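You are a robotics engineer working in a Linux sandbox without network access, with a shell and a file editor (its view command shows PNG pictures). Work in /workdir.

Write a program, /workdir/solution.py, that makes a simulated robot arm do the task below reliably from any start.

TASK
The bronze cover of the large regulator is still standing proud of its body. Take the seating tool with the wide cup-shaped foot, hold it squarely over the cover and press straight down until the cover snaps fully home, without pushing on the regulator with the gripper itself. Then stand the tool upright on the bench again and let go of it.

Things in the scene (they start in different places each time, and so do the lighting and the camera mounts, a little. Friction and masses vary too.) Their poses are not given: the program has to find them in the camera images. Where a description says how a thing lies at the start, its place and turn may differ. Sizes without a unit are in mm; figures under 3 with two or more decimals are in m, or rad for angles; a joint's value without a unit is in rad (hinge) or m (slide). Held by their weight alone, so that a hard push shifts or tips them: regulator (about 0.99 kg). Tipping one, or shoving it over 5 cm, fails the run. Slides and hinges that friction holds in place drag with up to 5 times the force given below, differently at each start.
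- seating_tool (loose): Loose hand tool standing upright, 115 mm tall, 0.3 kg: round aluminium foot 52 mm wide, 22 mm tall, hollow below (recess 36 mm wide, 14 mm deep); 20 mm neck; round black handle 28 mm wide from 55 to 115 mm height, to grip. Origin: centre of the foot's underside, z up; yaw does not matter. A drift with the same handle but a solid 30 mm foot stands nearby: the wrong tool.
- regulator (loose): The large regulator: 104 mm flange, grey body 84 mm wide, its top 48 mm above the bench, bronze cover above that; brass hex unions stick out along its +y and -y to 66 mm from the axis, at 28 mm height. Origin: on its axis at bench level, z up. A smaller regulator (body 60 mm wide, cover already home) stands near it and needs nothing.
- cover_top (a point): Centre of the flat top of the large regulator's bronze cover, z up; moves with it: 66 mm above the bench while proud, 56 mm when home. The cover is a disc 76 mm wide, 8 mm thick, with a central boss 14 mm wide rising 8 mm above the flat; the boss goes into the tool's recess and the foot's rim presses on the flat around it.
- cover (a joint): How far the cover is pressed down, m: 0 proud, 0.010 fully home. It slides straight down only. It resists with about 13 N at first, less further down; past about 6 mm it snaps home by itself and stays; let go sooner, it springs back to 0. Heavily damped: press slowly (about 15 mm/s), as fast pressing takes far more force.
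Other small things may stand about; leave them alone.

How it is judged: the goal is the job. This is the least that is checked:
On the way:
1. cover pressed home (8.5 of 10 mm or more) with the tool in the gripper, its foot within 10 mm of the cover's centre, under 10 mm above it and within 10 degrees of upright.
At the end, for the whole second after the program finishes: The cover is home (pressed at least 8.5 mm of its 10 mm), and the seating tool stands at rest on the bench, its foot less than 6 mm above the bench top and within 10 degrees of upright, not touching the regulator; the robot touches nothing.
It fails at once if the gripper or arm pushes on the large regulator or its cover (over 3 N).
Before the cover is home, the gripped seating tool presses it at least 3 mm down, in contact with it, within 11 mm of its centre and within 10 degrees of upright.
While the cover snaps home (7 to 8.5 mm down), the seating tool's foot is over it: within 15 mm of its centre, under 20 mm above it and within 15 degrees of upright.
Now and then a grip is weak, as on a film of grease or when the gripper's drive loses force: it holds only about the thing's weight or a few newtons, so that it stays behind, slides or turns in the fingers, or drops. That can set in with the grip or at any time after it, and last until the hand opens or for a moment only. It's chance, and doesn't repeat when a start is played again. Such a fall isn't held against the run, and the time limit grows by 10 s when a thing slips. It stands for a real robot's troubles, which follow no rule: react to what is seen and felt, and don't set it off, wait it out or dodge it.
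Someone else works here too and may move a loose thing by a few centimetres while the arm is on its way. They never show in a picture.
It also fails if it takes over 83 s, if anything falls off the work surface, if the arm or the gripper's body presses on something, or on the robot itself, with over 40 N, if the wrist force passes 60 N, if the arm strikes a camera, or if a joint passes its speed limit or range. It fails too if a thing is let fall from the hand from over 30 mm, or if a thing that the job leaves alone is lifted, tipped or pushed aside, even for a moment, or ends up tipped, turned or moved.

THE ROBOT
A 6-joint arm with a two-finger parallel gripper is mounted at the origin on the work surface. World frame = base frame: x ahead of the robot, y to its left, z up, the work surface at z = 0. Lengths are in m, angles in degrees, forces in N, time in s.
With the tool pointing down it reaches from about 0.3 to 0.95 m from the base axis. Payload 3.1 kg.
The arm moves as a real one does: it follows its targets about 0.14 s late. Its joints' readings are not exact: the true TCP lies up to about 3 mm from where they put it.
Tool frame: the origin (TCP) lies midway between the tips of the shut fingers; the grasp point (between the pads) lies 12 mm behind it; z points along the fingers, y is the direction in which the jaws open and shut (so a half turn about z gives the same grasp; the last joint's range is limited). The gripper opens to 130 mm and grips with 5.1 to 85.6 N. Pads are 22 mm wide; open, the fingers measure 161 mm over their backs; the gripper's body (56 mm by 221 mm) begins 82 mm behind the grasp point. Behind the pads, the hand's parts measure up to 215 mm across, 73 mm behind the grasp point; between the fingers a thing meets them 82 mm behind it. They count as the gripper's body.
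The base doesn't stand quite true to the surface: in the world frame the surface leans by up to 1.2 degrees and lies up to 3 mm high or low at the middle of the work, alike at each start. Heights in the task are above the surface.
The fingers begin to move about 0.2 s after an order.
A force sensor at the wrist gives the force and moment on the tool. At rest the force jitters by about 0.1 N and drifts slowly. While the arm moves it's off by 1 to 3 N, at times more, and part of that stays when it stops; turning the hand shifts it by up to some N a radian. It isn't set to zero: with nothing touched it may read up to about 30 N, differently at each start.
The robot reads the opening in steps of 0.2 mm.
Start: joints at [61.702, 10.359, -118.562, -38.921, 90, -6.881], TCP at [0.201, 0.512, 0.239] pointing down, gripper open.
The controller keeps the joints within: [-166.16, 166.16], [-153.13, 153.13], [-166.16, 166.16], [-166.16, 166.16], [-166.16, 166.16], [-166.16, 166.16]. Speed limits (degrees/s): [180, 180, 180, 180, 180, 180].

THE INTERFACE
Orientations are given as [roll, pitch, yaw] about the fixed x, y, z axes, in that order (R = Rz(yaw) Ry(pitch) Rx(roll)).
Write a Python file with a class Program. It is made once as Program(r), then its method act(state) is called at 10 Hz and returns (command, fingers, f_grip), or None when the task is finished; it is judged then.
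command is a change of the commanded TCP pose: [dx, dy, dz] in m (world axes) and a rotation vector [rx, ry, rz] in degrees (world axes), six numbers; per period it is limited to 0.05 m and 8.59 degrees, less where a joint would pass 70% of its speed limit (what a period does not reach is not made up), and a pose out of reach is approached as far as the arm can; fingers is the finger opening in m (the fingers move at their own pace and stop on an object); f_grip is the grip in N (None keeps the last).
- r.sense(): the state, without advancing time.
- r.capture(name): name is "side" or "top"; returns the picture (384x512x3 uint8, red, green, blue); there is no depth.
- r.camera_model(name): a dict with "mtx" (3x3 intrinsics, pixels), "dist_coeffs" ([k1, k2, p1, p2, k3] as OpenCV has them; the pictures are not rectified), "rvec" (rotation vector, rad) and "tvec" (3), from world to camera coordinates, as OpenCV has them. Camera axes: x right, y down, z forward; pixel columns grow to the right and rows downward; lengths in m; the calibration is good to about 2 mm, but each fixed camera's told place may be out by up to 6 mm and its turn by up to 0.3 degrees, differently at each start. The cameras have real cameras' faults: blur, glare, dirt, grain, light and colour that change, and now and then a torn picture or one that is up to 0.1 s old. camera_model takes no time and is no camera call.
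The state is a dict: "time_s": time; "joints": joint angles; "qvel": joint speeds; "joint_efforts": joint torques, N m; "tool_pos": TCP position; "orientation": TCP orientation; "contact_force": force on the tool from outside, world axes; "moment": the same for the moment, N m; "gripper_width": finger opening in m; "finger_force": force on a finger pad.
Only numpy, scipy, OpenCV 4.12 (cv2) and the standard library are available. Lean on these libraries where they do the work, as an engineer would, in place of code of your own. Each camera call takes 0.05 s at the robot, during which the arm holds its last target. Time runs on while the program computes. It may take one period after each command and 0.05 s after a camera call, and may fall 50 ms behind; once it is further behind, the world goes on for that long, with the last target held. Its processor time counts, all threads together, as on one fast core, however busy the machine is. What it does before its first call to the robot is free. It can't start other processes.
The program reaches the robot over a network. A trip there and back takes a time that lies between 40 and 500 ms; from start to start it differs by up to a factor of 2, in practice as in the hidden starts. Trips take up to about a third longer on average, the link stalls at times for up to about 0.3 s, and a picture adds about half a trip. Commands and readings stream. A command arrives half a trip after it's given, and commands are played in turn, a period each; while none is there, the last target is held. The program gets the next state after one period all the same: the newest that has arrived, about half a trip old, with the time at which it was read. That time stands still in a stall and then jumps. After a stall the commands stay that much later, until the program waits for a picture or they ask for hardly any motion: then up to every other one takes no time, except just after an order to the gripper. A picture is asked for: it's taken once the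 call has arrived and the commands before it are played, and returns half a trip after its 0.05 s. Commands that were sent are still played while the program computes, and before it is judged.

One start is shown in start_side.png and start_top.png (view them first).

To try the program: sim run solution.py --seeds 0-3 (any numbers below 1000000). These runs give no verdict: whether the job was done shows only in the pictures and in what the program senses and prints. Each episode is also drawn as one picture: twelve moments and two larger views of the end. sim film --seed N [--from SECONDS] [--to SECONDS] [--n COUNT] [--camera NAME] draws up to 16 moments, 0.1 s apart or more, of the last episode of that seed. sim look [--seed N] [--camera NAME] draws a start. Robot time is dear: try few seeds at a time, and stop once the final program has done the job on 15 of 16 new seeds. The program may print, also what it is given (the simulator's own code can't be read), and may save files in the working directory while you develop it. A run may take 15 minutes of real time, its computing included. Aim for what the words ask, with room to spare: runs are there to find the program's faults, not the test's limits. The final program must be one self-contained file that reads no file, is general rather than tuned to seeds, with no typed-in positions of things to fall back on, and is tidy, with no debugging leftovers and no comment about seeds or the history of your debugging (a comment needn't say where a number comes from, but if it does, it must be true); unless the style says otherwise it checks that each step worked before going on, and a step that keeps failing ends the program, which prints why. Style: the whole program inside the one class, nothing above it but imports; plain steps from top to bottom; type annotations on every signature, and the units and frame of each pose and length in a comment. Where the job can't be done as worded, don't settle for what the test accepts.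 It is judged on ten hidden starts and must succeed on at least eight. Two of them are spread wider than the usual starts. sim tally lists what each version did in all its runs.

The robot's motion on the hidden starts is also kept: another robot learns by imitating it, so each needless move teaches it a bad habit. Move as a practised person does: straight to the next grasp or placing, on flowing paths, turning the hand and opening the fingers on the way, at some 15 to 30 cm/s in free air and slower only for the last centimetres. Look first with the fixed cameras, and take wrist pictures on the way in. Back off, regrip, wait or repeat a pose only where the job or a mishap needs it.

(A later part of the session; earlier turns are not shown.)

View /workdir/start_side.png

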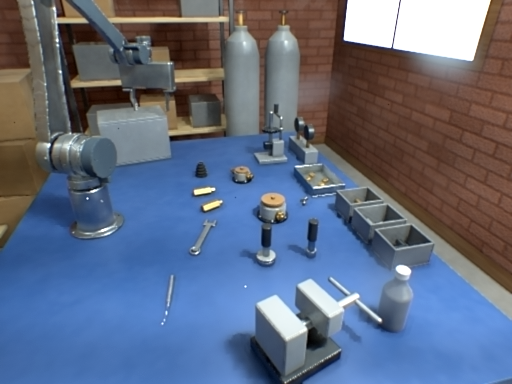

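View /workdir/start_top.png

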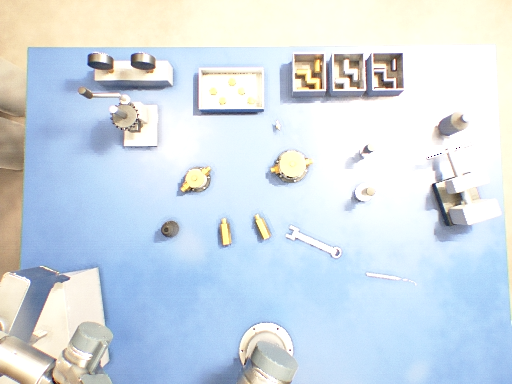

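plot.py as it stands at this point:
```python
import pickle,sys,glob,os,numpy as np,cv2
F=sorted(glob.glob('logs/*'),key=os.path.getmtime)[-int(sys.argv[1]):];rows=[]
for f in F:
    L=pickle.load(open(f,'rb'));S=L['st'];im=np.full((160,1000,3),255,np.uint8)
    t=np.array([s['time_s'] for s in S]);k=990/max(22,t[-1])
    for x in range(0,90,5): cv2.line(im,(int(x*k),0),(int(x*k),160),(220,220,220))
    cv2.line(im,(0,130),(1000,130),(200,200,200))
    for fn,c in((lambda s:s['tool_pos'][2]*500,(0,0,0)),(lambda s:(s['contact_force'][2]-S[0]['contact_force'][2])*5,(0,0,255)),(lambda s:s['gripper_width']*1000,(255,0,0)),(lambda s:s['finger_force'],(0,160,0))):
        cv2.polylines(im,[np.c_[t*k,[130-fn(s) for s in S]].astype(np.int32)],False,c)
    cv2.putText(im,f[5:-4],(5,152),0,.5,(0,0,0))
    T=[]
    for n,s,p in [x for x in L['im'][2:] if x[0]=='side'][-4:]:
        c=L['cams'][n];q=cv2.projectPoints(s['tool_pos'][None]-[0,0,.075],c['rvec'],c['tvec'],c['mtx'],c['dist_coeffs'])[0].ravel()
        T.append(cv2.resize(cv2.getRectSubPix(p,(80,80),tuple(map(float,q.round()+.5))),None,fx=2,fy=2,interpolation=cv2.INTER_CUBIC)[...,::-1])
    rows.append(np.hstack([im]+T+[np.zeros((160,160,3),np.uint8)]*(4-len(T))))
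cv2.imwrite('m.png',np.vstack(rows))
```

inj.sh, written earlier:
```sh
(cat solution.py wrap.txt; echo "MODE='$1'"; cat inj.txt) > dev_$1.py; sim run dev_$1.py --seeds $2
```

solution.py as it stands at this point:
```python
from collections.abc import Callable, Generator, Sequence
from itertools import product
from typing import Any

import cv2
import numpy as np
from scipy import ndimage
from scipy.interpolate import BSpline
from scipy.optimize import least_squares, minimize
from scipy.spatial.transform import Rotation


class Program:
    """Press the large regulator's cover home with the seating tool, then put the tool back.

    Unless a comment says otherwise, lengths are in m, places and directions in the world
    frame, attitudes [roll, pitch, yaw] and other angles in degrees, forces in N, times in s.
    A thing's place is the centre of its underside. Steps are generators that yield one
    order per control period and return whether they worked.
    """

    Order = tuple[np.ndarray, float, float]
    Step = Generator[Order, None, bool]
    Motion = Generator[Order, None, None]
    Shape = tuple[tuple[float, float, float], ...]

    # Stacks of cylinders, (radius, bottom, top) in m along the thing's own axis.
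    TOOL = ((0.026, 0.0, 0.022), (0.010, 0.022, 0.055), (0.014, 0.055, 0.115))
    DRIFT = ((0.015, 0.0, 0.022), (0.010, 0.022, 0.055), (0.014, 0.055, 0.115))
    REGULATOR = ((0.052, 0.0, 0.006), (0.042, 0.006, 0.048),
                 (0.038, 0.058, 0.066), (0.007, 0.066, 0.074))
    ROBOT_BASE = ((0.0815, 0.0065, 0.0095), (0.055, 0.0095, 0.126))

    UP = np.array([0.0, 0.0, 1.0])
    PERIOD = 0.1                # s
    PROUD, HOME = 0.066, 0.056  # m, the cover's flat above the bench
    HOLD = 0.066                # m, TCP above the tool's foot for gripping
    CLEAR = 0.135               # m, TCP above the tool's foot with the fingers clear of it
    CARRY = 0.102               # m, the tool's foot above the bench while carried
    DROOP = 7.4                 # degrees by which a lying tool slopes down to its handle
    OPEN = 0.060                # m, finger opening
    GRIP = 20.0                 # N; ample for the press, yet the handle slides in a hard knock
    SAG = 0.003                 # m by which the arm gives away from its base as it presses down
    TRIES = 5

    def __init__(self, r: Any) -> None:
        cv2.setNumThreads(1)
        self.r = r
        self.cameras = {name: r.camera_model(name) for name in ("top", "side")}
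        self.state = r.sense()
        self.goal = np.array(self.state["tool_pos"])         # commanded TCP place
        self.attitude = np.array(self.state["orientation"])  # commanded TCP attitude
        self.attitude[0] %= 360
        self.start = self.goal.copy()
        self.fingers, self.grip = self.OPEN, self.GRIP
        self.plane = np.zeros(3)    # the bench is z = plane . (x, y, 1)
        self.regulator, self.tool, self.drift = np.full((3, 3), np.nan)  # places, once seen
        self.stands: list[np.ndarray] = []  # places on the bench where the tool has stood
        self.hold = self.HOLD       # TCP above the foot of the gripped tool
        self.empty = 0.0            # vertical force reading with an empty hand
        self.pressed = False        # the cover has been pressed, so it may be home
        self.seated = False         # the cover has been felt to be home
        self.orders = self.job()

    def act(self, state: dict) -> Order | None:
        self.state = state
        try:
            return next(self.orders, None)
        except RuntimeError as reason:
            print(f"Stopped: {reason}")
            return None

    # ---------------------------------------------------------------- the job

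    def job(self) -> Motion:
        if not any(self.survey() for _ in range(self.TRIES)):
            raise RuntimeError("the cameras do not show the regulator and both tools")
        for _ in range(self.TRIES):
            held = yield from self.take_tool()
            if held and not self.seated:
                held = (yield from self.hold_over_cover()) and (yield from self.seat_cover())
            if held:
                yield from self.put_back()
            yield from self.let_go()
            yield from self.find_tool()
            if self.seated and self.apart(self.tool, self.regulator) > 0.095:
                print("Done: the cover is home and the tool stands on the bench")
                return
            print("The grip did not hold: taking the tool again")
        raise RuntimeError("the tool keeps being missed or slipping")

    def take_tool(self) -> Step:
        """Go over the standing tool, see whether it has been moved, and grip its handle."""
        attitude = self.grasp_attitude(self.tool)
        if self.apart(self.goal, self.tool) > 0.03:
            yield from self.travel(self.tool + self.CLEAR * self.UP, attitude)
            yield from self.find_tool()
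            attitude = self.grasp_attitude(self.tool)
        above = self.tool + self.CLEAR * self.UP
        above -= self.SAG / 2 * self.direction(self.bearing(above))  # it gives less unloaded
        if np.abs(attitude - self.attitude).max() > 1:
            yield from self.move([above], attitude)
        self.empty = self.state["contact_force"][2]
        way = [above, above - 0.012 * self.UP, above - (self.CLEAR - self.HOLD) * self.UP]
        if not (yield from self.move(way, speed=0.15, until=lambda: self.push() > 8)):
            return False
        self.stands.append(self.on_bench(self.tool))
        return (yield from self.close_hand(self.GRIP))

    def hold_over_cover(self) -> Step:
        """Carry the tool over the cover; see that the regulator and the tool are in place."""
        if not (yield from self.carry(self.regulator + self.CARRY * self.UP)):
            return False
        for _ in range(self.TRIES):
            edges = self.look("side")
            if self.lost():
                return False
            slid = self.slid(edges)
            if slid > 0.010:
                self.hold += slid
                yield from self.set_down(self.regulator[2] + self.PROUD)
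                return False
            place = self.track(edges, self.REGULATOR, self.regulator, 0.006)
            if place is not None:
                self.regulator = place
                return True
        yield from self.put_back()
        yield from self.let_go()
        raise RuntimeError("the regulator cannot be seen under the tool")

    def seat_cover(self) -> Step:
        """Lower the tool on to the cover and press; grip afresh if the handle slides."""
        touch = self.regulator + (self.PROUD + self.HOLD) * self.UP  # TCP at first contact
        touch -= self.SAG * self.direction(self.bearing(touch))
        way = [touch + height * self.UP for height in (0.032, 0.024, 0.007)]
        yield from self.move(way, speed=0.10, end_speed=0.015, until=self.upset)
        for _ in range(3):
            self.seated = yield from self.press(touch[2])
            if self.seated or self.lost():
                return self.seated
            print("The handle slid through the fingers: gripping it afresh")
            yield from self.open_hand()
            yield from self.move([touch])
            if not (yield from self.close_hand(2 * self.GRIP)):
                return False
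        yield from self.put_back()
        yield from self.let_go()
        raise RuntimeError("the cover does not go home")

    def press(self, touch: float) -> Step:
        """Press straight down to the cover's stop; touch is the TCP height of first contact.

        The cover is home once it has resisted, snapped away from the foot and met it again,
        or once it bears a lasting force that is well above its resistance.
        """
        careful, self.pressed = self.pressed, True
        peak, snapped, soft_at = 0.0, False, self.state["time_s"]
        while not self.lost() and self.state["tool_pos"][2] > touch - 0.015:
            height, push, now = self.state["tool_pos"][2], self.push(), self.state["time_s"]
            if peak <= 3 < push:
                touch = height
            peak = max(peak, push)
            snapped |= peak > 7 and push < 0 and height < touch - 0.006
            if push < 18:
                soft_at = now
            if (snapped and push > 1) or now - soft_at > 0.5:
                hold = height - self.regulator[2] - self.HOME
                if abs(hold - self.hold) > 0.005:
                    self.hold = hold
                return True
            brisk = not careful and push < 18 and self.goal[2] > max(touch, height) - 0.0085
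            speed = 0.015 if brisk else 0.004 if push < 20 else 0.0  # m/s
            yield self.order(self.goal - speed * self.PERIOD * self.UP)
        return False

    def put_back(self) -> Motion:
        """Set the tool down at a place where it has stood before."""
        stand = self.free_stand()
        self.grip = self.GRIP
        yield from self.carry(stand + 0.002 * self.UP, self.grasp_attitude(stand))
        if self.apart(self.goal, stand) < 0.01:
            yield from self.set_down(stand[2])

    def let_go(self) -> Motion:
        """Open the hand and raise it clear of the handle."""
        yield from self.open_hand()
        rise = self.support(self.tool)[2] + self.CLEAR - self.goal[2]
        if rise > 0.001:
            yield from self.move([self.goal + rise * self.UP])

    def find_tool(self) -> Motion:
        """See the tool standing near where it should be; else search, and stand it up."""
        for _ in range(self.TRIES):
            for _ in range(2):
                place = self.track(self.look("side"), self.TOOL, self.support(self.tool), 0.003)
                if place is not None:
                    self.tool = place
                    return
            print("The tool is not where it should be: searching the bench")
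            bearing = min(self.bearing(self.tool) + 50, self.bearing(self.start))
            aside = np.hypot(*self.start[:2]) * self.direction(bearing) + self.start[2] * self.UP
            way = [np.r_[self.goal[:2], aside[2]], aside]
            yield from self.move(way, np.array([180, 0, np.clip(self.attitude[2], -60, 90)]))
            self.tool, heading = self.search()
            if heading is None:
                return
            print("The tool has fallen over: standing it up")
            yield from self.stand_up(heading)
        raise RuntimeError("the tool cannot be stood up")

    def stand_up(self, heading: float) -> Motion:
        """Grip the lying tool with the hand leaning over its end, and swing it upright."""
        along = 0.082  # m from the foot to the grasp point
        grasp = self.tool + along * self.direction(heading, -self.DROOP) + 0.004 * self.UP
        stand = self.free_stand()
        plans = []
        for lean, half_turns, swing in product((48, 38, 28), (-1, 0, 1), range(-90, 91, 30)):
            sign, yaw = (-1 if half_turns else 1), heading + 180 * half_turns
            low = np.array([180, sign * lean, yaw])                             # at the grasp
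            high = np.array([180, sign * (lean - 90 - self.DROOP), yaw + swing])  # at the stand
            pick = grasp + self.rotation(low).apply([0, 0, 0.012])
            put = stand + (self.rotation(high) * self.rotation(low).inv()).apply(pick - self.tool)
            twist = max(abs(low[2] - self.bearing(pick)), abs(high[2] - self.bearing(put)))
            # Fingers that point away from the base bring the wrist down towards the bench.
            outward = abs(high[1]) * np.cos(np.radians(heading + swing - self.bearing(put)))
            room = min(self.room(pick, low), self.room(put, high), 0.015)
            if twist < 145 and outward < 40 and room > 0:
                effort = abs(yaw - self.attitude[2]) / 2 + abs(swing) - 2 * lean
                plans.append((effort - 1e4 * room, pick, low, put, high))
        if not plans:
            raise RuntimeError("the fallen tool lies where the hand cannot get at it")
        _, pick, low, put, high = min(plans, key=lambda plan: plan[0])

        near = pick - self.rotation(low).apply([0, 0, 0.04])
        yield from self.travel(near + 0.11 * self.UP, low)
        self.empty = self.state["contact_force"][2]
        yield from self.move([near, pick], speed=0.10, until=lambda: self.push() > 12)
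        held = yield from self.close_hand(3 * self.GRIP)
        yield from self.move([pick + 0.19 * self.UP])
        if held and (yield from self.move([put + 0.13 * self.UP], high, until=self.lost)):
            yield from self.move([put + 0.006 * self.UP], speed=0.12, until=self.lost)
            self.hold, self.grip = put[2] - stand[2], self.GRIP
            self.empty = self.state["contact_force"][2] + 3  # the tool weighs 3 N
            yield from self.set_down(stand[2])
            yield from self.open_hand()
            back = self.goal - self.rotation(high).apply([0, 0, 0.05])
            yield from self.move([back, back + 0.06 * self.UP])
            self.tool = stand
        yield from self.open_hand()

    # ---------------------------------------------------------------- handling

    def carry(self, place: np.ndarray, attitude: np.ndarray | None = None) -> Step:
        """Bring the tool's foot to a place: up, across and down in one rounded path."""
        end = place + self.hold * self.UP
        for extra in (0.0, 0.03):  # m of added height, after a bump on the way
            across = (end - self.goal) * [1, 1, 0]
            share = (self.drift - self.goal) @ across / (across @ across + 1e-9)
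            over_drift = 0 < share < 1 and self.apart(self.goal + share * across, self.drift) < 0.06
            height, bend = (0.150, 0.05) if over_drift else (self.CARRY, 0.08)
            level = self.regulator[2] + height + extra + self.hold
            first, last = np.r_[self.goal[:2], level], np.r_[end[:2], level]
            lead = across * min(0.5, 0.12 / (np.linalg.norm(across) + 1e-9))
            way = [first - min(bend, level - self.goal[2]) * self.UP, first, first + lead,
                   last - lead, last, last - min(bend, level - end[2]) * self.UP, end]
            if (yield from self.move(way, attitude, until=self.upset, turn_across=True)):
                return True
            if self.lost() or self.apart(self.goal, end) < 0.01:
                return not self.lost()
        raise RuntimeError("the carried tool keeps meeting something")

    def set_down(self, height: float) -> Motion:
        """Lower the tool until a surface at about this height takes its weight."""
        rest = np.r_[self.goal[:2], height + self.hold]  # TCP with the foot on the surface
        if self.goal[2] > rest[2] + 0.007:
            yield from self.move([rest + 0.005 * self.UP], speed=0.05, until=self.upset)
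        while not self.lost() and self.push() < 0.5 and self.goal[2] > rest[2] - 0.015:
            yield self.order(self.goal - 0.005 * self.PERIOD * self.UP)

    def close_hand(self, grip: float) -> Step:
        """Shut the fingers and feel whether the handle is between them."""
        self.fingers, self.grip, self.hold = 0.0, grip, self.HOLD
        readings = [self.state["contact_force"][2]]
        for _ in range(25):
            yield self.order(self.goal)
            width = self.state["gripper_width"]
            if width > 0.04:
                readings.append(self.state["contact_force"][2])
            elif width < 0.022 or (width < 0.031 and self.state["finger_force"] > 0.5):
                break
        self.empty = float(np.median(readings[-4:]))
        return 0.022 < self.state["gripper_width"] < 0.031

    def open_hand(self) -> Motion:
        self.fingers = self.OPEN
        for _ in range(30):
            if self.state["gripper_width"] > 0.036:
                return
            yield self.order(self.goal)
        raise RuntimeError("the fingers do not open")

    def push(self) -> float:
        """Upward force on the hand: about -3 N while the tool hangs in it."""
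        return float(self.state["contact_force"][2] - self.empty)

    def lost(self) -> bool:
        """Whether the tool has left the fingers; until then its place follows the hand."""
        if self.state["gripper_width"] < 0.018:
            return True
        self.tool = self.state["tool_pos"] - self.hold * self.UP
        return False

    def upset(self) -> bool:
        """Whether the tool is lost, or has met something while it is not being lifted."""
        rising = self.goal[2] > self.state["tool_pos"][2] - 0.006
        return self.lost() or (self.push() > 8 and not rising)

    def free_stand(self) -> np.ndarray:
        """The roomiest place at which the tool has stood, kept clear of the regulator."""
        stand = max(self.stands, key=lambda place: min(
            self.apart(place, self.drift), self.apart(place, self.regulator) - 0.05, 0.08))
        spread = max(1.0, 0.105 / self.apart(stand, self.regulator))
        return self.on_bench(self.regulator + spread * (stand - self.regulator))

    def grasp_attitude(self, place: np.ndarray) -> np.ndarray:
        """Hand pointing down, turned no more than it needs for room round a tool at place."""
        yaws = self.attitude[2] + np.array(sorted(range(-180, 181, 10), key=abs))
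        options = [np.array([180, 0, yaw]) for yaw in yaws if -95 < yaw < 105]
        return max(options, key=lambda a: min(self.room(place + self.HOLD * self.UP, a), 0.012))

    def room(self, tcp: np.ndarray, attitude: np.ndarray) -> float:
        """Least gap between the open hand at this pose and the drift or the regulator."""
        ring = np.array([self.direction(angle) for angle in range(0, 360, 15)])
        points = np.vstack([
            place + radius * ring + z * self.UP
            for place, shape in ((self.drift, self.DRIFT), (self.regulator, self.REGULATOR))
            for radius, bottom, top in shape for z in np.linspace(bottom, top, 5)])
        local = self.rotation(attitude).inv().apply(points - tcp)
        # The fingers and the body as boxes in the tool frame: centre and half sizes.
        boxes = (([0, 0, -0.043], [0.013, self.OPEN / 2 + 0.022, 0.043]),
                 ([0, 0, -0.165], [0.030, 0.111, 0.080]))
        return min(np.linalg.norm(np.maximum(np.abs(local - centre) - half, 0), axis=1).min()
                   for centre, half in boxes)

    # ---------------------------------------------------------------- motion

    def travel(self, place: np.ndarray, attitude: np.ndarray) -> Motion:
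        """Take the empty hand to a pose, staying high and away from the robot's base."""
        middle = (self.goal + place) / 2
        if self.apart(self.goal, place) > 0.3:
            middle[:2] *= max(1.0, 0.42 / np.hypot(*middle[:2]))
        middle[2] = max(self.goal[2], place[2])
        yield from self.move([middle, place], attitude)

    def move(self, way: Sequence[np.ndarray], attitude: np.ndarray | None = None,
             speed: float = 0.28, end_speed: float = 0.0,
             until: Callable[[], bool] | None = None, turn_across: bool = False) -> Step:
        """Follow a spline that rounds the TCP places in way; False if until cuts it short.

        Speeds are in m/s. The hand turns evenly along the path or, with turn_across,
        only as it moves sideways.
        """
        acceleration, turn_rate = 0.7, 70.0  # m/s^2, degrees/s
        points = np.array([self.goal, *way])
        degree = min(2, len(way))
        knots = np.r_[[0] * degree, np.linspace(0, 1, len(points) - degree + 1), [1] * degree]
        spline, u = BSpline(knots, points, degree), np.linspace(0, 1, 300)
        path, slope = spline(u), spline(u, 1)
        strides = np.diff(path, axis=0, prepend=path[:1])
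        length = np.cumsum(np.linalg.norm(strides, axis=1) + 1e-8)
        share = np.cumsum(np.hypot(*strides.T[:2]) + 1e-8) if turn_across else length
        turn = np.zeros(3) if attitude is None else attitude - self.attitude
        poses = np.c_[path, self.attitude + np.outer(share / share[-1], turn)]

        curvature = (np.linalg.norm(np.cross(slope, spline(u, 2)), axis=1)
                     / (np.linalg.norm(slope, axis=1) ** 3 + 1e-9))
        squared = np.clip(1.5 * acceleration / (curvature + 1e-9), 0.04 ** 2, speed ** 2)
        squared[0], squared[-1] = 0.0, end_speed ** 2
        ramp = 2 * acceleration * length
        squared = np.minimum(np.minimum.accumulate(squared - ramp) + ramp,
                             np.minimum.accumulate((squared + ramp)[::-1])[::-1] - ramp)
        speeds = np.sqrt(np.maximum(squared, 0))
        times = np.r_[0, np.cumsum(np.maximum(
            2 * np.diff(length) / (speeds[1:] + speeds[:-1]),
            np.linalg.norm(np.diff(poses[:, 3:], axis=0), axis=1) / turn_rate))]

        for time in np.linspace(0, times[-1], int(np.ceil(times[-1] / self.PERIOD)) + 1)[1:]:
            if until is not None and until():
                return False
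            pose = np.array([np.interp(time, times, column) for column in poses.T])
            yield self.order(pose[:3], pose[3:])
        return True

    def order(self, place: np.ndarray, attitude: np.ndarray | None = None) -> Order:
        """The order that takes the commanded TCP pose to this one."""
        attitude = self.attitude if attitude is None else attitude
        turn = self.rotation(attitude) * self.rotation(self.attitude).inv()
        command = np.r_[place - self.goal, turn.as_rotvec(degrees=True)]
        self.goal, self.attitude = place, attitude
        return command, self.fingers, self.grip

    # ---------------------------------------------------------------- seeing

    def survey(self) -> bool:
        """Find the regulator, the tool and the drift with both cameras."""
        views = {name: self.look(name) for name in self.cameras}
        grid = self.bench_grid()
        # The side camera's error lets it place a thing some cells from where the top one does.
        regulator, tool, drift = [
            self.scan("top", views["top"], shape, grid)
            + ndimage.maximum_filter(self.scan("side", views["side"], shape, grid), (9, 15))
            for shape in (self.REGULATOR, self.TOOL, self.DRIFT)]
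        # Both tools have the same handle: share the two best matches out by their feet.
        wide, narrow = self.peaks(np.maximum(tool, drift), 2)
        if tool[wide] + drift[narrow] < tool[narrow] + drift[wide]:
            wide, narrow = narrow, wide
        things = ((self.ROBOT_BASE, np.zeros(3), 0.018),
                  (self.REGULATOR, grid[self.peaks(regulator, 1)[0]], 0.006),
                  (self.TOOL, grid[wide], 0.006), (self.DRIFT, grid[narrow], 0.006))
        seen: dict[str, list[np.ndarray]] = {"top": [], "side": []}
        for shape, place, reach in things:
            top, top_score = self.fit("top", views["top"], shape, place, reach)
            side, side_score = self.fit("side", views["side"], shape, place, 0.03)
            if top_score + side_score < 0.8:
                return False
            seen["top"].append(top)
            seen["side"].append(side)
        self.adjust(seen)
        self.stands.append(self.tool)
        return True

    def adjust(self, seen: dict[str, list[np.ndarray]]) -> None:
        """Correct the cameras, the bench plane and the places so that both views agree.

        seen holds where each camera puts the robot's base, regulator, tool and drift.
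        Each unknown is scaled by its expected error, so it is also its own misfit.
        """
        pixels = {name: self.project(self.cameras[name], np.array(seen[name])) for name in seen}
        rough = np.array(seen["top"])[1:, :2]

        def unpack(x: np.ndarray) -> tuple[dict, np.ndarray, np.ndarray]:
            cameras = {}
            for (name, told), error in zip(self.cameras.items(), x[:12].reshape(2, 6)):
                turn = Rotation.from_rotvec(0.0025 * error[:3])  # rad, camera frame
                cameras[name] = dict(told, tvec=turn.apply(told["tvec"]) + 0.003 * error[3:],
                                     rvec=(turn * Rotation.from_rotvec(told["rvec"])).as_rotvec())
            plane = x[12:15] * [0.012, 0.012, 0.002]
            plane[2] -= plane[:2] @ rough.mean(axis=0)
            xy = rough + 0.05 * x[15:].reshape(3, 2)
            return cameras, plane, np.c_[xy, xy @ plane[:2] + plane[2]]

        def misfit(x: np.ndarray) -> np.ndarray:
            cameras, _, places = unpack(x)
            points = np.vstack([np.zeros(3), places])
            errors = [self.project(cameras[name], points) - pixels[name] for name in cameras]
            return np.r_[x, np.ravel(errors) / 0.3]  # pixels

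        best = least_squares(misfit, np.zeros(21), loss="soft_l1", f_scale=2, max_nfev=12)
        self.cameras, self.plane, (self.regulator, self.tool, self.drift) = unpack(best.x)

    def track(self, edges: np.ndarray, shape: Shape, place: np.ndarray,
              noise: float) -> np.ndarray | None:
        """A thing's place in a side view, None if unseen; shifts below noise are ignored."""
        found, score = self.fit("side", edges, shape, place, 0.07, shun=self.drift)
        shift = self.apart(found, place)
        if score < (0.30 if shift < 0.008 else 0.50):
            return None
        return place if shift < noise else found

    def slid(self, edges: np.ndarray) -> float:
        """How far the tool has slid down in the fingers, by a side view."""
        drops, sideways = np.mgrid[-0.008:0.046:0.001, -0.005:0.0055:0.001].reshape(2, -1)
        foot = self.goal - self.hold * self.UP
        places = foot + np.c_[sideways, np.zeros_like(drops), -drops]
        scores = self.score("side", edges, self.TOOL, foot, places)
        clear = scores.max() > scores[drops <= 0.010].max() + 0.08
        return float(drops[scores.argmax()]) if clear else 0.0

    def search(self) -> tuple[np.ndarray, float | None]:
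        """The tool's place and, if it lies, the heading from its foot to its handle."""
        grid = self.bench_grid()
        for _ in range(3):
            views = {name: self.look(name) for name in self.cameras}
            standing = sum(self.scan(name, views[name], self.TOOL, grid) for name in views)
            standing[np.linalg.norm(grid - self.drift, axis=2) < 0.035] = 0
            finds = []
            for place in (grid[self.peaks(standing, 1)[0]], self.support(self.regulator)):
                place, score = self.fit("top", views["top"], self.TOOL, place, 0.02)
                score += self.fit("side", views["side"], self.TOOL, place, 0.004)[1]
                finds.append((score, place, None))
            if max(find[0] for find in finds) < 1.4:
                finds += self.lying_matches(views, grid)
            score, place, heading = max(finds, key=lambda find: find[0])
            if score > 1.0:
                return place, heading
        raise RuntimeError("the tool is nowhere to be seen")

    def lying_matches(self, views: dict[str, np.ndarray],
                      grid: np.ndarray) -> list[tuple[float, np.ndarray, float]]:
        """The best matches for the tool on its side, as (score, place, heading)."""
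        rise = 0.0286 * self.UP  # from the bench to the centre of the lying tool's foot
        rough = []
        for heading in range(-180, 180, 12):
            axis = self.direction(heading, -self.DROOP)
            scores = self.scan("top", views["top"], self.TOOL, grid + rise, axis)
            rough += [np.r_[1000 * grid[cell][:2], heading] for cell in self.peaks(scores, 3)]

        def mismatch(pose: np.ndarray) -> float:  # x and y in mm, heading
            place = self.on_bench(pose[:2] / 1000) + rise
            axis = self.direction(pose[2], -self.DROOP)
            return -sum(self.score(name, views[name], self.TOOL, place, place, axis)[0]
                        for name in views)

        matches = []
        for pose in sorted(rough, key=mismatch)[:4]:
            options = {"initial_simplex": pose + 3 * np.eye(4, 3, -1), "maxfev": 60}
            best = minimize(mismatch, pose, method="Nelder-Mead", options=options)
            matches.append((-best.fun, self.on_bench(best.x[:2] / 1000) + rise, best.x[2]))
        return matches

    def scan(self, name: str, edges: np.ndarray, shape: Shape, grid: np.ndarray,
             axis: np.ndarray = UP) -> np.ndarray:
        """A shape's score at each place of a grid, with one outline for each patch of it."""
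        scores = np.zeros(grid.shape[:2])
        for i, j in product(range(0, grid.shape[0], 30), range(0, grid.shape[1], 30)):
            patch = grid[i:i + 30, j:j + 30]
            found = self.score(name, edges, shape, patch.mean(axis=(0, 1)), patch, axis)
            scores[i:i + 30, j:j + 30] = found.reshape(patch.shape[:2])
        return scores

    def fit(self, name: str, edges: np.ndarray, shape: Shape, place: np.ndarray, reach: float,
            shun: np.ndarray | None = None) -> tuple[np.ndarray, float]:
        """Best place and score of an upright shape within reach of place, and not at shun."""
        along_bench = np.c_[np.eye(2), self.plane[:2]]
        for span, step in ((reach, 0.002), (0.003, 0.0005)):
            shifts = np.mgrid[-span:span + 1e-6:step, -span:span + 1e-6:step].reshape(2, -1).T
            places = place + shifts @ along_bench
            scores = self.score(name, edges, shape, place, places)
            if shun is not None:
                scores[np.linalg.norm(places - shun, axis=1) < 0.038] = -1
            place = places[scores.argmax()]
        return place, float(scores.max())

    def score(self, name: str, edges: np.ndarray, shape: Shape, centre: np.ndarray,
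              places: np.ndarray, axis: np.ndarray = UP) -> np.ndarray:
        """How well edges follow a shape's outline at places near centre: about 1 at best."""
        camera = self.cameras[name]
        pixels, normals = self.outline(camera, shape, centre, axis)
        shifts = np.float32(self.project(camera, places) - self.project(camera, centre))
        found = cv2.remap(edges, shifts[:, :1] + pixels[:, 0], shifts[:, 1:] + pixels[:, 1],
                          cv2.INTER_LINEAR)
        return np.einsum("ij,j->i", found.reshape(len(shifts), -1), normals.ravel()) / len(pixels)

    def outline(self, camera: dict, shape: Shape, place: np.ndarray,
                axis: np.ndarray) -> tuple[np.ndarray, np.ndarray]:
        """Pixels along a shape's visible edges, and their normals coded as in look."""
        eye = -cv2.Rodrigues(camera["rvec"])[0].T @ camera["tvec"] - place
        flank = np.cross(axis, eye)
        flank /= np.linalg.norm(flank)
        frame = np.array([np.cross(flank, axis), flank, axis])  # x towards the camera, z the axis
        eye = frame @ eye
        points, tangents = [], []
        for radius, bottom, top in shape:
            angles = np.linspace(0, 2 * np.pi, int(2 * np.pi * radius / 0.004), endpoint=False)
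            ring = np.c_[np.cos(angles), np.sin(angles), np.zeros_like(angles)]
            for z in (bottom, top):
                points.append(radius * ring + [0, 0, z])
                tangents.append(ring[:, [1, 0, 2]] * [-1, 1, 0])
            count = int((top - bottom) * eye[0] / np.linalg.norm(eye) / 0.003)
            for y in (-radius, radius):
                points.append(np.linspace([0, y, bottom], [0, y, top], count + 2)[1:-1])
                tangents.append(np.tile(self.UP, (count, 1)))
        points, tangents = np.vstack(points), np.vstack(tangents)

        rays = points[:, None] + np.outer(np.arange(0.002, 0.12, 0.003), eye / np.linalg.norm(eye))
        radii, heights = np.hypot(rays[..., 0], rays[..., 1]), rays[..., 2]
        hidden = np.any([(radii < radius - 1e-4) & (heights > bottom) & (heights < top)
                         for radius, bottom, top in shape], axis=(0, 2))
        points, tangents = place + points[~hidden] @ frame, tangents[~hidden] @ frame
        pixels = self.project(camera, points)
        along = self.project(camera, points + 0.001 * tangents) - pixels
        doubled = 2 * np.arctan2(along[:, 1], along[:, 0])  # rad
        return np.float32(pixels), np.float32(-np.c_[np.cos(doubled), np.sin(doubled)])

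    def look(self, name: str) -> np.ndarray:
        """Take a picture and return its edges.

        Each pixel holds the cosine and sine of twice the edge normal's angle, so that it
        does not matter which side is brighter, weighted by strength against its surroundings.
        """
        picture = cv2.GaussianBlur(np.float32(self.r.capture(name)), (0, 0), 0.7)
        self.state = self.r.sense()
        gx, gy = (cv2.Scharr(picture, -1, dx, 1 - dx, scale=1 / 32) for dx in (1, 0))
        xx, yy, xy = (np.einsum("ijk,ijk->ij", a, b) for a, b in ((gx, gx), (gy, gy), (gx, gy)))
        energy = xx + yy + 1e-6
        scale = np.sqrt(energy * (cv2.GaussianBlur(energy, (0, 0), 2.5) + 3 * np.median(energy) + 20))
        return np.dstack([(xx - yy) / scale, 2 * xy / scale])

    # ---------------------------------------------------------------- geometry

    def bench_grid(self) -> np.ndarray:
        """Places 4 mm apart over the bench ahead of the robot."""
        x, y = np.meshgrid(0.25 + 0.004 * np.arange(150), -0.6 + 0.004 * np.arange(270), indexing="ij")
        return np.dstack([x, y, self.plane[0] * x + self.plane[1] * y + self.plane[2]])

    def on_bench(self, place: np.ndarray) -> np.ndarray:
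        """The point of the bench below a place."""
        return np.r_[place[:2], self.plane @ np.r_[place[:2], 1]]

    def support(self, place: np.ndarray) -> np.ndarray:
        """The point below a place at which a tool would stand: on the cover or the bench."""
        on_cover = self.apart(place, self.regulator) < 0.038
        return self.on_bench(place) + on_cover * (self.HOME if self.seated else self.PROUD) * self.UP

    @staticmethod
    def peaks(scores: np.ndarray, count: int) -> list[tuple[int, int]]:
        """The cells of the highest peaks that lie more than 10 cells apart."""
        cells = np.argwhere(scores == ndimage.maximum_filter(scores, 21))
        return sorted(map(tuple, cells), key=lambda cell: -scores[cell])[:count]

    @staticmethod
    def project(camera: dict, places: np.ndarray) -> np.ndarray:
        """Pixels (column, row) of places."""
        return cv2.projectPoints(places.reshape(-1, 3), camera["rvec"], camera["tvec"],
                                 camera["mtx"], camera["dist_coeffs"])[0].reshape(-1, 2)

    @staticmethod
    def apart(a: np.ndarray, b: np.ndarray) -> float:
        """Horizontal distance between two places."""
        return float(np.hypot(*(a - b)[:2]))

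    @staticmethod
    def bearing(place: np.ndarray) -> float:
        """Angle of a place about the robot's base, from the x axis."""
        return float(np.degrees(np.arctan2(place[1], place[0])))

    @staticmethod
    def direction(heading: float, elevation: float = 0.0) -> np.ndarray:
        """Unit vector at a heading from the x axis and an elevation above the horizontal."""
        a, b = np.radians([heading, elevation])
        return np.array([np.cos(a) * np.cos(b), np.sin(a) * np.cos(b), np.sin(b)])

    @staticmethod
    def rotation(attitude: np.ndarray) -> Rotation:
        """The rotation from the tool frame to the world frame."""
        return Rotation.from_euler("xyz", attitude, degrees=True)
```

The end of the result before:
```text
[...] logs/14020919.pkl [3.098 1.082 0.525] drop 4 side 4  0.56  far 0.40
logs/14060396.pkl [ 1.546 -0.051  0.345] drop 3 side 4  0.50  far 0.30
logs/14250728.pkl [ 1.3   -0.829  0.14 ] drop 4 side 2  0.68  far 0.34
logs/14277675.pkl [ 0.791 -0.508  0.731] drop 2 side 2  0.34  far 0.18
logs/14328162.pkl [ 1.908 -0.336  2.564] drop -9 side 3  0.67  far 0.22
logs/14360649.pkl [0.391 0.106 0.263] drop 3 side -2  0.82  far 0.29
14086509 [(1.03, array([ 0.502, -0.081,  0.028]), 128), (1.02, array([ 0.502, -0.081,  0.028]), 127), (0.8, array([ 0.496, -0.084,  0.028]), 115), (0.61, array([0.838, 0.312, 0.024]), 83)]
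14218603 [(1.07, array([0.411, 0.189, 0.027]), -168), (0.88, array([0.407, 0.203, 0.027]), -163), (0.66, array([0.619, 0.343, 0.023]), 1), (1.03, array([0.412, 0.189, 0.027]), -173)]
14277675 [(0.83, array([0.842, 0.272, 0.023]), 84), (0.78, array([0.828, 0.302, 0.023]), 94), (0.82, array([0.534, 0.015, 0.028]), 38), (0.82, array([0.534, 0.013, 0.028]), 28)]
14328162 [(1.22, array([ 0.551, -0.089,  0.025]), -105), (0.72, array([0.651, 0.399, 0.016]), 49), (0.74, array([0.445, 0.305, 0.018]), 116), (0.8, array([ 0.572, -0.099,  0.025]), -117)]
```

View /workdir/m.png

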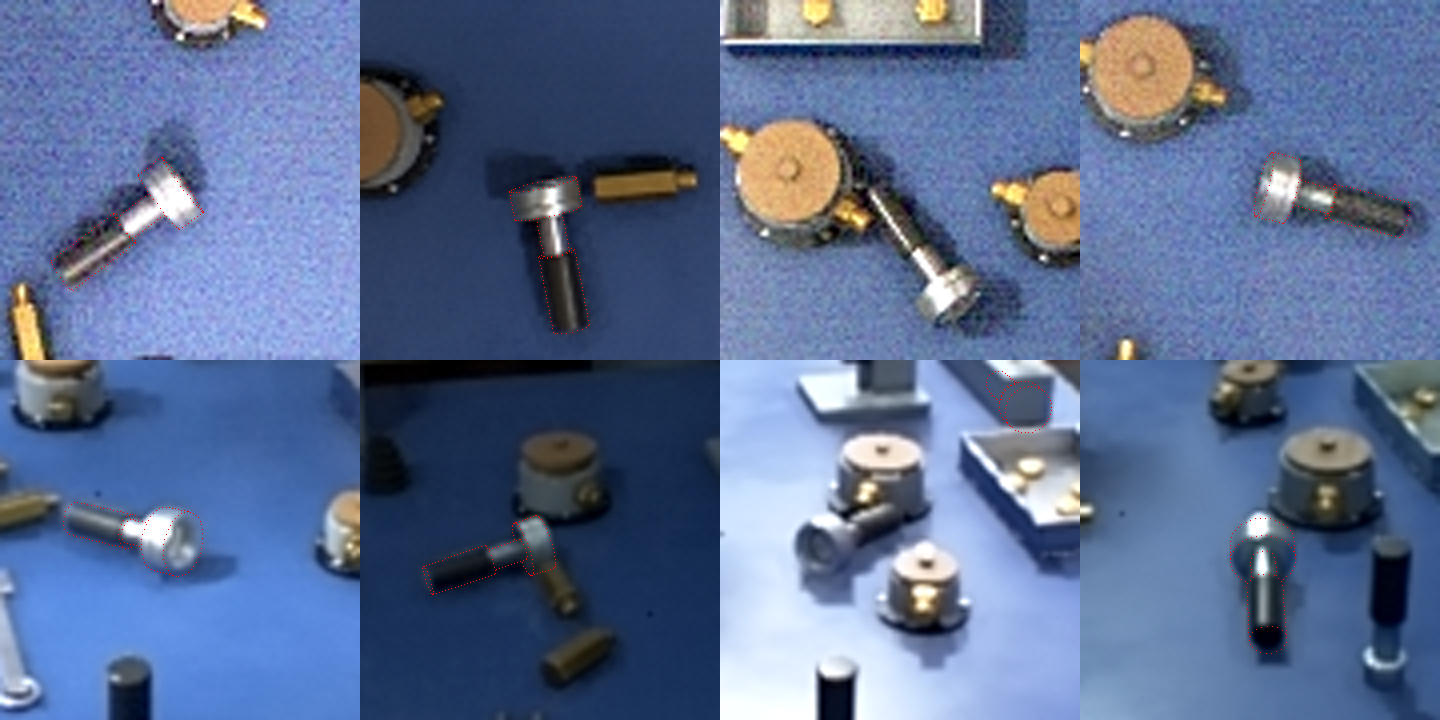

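```bash
cd /workdir; python3 - <<'E'
s=open('solution.py').read()
def between(a,b,new):
    global s
    i=s.index(a);j=s.index(b,i);s=s[:i]+new+s[j:]
def rep(a,b):
    global s
    assert s.count(a)==1,a
    s=s.replace(a,b)
between("    def stand_up(","    def set_down(",'''    def stand_up(self, heading: float) -> Motion:
        """Take the lying tool to its stand: upright, or else lying so that it can be stood up."""
        plan = self.plan_upright(heading) or self.plan_lay_down(heading)
        if plan is None:
            raise RuntimeError("the fallen tool lies where the hand cannot get at it")
        pick, low, put, high = plan
        near = pick - self.rotation(low).apply([0, 0, 0.04])
        yield from self.move([np.r_[near[:2], 0.17]], low, speed=0.2)
        yield from self.settle()
        self.empty = self.state["contact_force"][2]
        reached = yield from self.move([near, pick], low, speed=0.12, until=lambda: self.push() > 12)
        held = reached and (yield from self.close_hand(3 * self.GRIP))
        yield from self.move([pick + 0.19 * self.UP])
        if held and (yield from self.move([np.r_[put[:2], 0.21]], high, speed=0.2, until=self.lost)):
            yield from self.settle()
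            stand = self.free_stand()
            self.hold, self.grip = put[2] - stand[2], self.GRIP
            self.empty = self.state["contact_force"][2] + 3  # the tool weighs 3 N
            yield from self.move([put + 0.006 * self.UP], high, speed=0.15, until=self.upset)
            yield from self.set_down(stand[2])
            yield from self.open_hand()
            back = self.goal - self.rotation(high).apply([0, 0, 0.05])
            yield from self.move([back, np.r_[back[:2], 0.17]])
            self.tool = stand
        yield from self.open_hand()

    def plan_upright(self, heading: float) -> Plan | None:
        """Grip with the hand leaning over the handle's end, then swing the tool upright."""
        plans = []
        for lean, half_turns, swing in product((48, 40), (-1, 0, 1), range(-120, 121, 30)):
            sign, yaw = (-1 if half_turns else 1), heading + 180 * half_turns
            low = np.array([180, sign * lean, yaw])
            high = np.array([180, sign * (lean - 90 - self.DROOP), yaw + swing])
            plans.append(self.transfer(heading, 0.082, low, self.free_stand(), high))
        return self.easiest(plans)

    def plan_lay_down(self, heading: float) -> Plan | None:
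        """Grip from above, then lay the tool across its stand, handle away from the base."""
        stand, plans = self.free_stand(), []
        for half_turns, off in product((-1, 0, 1), (0, -30, 30, -60, 60)):
            yaw, wanted = heading + 180 * half_turns, self.bearing(stand) + off
            swing = (wanted - heading + 180) % 360 - 180
            foot, end = (stand + side * self.direction(wanted) for side in (-0.05, 0.065))
            if all(self.apart(tip, self.drift) > 0.05 and self.apart(tip, self.regulator) > 0.10
                   for tip in (foot, end)):
                plans += [self.transfer(heading, 0.068, np.array([180, 0, yaw]),
                                        foot + self.LYING * self.UP, np.array([180, 0, yaw + turn]))
                          for turn in (swing, swing - np.copysign(360, swing))]
        return self.easiest(plans)

    def transfer(self, heading: float, along: float, low: np.ndarray,
                 place: np.ndarray, high: np.ndarray) -> Plan:
        """The plan that grips the lying tool this far along it and brings its foot to place."""
        grasp = self.tool + along * self.direction(heading, -self.DROOP) + 0.004 * self.UP
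        pick = grasp + self.rotation(low).apply([0, 0, 0.012])
        put = place + (self.rotation(high) * self.rotation(low).inv()).apply(pick - self.tool)
        return pick, low, put, high

    def easiest(self, plans: list[Plan]) -> Plan | None:
        """Of the plans with room for the hand and within reach, the one that turns least."""
        for plan in sorted(plans, key=lambda p: abs(p[1][2] - self.attitude[2]) + abs(p[3][2] - p[1][2])):
            pick, low, put, high = plan
            poses = np.vstack([np.linspace(np.r_[self.goal, self.attitude], np.r_[pick, low], 8)[1:],
                               np.linspace(np.r_[pick, low], np.r_[put, high], 8)])
            if (all(self.reachable(pose[:3], pose[3:]) for pose in poses)
                    and min(self.room(pick, low), self.room(put, high)) > 0.005):
                return plan
        return None

    # ---------------------------------------------------------------- handling

    def carry(self, place: np.ndarray, attitude: np.ndarray | None = None) -> Step:
        """Bring the tool's foot to a place: up, across and down in one rounded path.

        The first 55 mm go straight up, so a tool that stays behind is not dragged over.
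        After a bump on the way, the path is taken up once more from there, higher.
        """
        end = place + self.hold * self.UP
        for _ in range(2):
            across = (end - self.goal) * [1, 1, 0]
            share = (self.drift - self.goal) @ across / (across @ across + 1e-9)
            over_drift = 0 < share < 1 and self.apart(self.goal + share * across, self.drift) < 0.06
            height, bend = (0.150, 0.05) if over_drift else (self.CARRY, 0.08)
            level = max(self.regulator[2] + height + self.hold, self.goal[2] + 0.075)
            first, last = np.r_[self.goal[:2], level], np.r_[end[:2], level]
            lead = across * min(0.5, 0.12 / (np.linalg.norm(across) + 1e-9))
            way = [first - min(bend, 2 * (level - self.goal[2] - 0.055)) * self.UP, first,
                   first + lead, last - lead, last, last - min(bend, level - end[2]) * self.UP, end]
            if (yield from self.move(way, attitude, until=self.upset, turn_across=True)):
                return True
            if self.lost() or self.apart(self.goal, end) < 0.01:
                return not self.lost()
        raise RuntimeError("the carried tool keeps meeting something")

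''')
between("    def close_hand(","    def open_hand(",'''    def close_hand(self, grip: float) -> Step:
        """Shut the fingers and feel whether they squeeze the handle; regrip if only feebly."""
        self.grip, self.hold = grip, self.HOLD
        readings = [self.state["contact_force"][2]]
        for _ in range(3):
            self.fingers, touching = 0.0, 0
            for _ in range(25):
                yield self.order(self.goal)
                width, firm = self.state["gripper_width"], self.state["finger_force"] > grip / 2
                if width > 0.04:
                    readings.append(self.state["contact_force"][2])
                touching += width < 0.031
                if (touching and firm) or touching > 5:
                    break
            self.empty = float(np.median(readings[-4:]))
            if not 0.022 < width < 0.031:
                return False
            if firm:
                return True
            print("The grip is feeble: gripping afresh")
            yield from self.open_hand()
        return False

''')
rep('''    def open_hand(self) -> Motion:
''','''    def open_hand(self) -> Motion:
        """Open the fingers and wait until they are off the handle."""
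''')
rep('''    Shape = tuple[tuple[float, float, float], ...]
''','''    Shape = tuple[tuple[float, float, float], ...]
    # TCP place and attitude for picking the tool up, then for putting it down.
    Plan = tuple[np.ndarray, np.ndarray, np.ndarray, np.ndarray]
''')
rep('''    OPEN = 0.060 ''','''    LYING = 0.0286              # m, the centre of a lying tool's foot above the bench
    OPEN = 0.060 ''')
rep('''    # ---------------------------------------------------------------- motion
''','''    def reachable(self, tcp: np.ndarray, attitude: np.ndarray) -> bool:
        """Whether a pose leaves the arm neither folded up, stretched out nor twisted too far."""
        pointing = self.rotation(attitude).apply([0, 0, 1])
        wrist = tcp - 0.27 * pointing
        outward = max(0.0, pointing @ self.direction(self.bearing(wrist)))
        return bool(outward < 0.5 and 0.35 + 0.25 * outward < np.hypot(*wrist[:2]) < 0.88
                    and abs(attitude[2] - self.bearing(wrist)) < 130)

    # ---------------------------------------------------------------- motion
''')
rep('''    def order(self''','''    def settle(self) -> Motion:
        """Let the arm come to rest; if it fell short of its goal, go on from where it is."""
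        began = self.state["time_s"]
        for _ in range(20):
            yield self.order(self.goal)
            if self.state["time_s"] > began + 0.4 and np.abs(self.state["qvel"]).max() < 1.5:
                break
        if np.linalg.norm(self.state["tool_pos"] - self.goal) > 0.006:
            self.goal = np.array(self.state["tool_pos"])
            self.attitude = self.attitude + (self.state["orientation"] - self.attitude + 180) % 360 - 180

    def order(self''')
rep('''-60, 90)]))
''','''-60, 90)]))
            yield from self.settle()
''')
rep('''            return False
        for _ in range(self.TRIES):
            edges''','''            return False
        yield self.order(self.goal)  # the arm lags its targets
        for _ in range(self.TRIES):
            edges''')
rep("(0.30 if shift","(0.35 if shift")
rep('''finds += self.lying_matches(views, grid)
            score, place, heading = max(finds, key=lambda find: find[0])
            if score > 1.0:
''','''finds = [find for find in finds if find[0] > 1.0] + self.lying_matches(views, grid)
            score, place, heading = max(finds, key=lambda find: find[0])
            if score > 0.7:
''')
between("    def lying_matches(","    def scan(",'''    def lying_matches(self, views: dict[str, np.ndarray],
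                      grid: np.ndarray) -> list[tuple[float, np.ndarray, float]]:
        """Matches (score, place, heading) for the tool on its side, near where it was lost."""
        grid = grid[:, np.abs(grid[0, :, 1] - self.tool[1]) < 0.30]
        rough = []
        for heading in range(-180, 180, 12):
            axis = self.direction(heading, -self.DROOP)
            scores = self.scan("top", views["top"], self.TOOL, grid + self.LYING * self.UP, axis)
            rough += [np.r_[1000 * grid[cell][:2], heading] for cell in self.peaks(scores, 3)]

        def foot(pose: np.ndarray) -> np.ndarray:  # pose: x and y in mm, heading
            return self.on_bench(pose[:2] / 1000) + self.LYING * self.UP

        def mismatch(pose: np.ndarray) -> float:
            place, axis = foot(pose), self.direction(pose[2], -self.DROOP)
            far = max(0.0, self.apart(place, self.tool) - 0.12)
            return far - sum(self.score(name, views[name], self.TOOL, place, place, axis)[0]
                             for name in views)

        matches = []
        for pose in sorted(rough, key=mismatch)[:4]:
            options = {"initial_simplex": pose + 3 * np.eye(4, 3, -1), "maxfev": 70}
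            best = minimize(mismatch, pose, method="Nelder-Mead", options=options)
            matches.append((-best.fun, foot(best.x), best.x[2]))
        return matches

''')
open('solution.py','w').write(s)
E
(bash inj.sh drop 6; bash inj.sh edge 8; bash inj.sh back 2; bash inj.sh backedge 13) | grep -v "1 run"; python3 plot.py 4
```

View /workdir/m.png

```text
seed 6: ran (60.88 s, 4.34 s of it while the program computed)
  peaks (forces smoothed over 0.04 s; joint_speed as a share of its limit): {'wrist_N': 10.03, 'joint_speed': 0.44}
  printed:
    LOG /workdir/logs/15846464.pkl
    INJECT drop 7.1667
    The tool is not where it should be: searching the bench
    The tool has fallen over: standing it up
    The tool is not where it should be: searching the bench
    The tool has fallen over: standing it up
    The grip did not hold: taking the tool again
    Done: the cover is home and the tool stands on the bench
seed 6 drawn, picture: /workdir/pics/film_71_6.png
seed 8: ran (70.72 s, 4.32 s of it while the program computed)
  peaks (forces smoothed over 0.04 s; joint_speed as a share of its limit): {'wrist_N': 15.62, 'joint_speed': 0.53}; upsets: ['seating_tool was moved 16 mm at 4.7 s']
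  printed:
    LOG /workdir/logs/15939802.pkl
    INJECT edge 9.0167
    The tool is not where it should be: searching the bench
    The tool has fallen over: standing it up
    The tool is not where it should be: searching the bench
    The tool has fallen over: standing it up
    The grip did not hold: taking the tool again
    The grip did not hold: taking the tool again
    Done: the cover is home and the tool stands on the bench
seed 8 drawn, picture: /workdir/pics/film_72_8.png
seed 2: ran (55.97 s, 4.28 s of it while the program computed)
  peaks (forces smoothed over 0.04 s; joint_speed as a share of its limit): {'wrist_N': 13.69, 'joint_speed': 0.43}; upsets: ['seating_tool was moved 19 mm at 4.4 s']
  printed:
    LOG /workdir/logs/16072845.pkl
    INJECT back 12.5667
    The tool is not where it should be: searching the bench
    The tool has fallen over: standing it up
    The tool is not where it should be: searching the bench
    The tool has fallen over: standing it up
    Done: the cover is home and the tool stands on the bench
seed 2 drawn, picture: /workdir/pics/film_73_2.png
seed 13: stopped at 45.67 s: the arm or the gripper's body pressed on something with over 40 N (gripper body/arm wrist3 on vice_c2) (45.67 s, 4.72 s of it while the program computed)
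  peaks (forces smoothed over 0.04 s; joint_speed as a share of its limit): {'wrist_N': 41.94, 'joint_speed': 0.27}; upsets: ['seating_tool was moved 32 mm at 4.2 s']
  printed:
    LOG /workdir/logs/16163060.pkl
    INJECT backedge 12.5167
    The tool is not where it should be: searching the bench
    The tool has fallen over: standing it up
    The tool is not where it should be: searching the bench
    The tool has fallen over: standing it up
seed 13 drawn, picture: /workdir/pics/film_74_13.png
```

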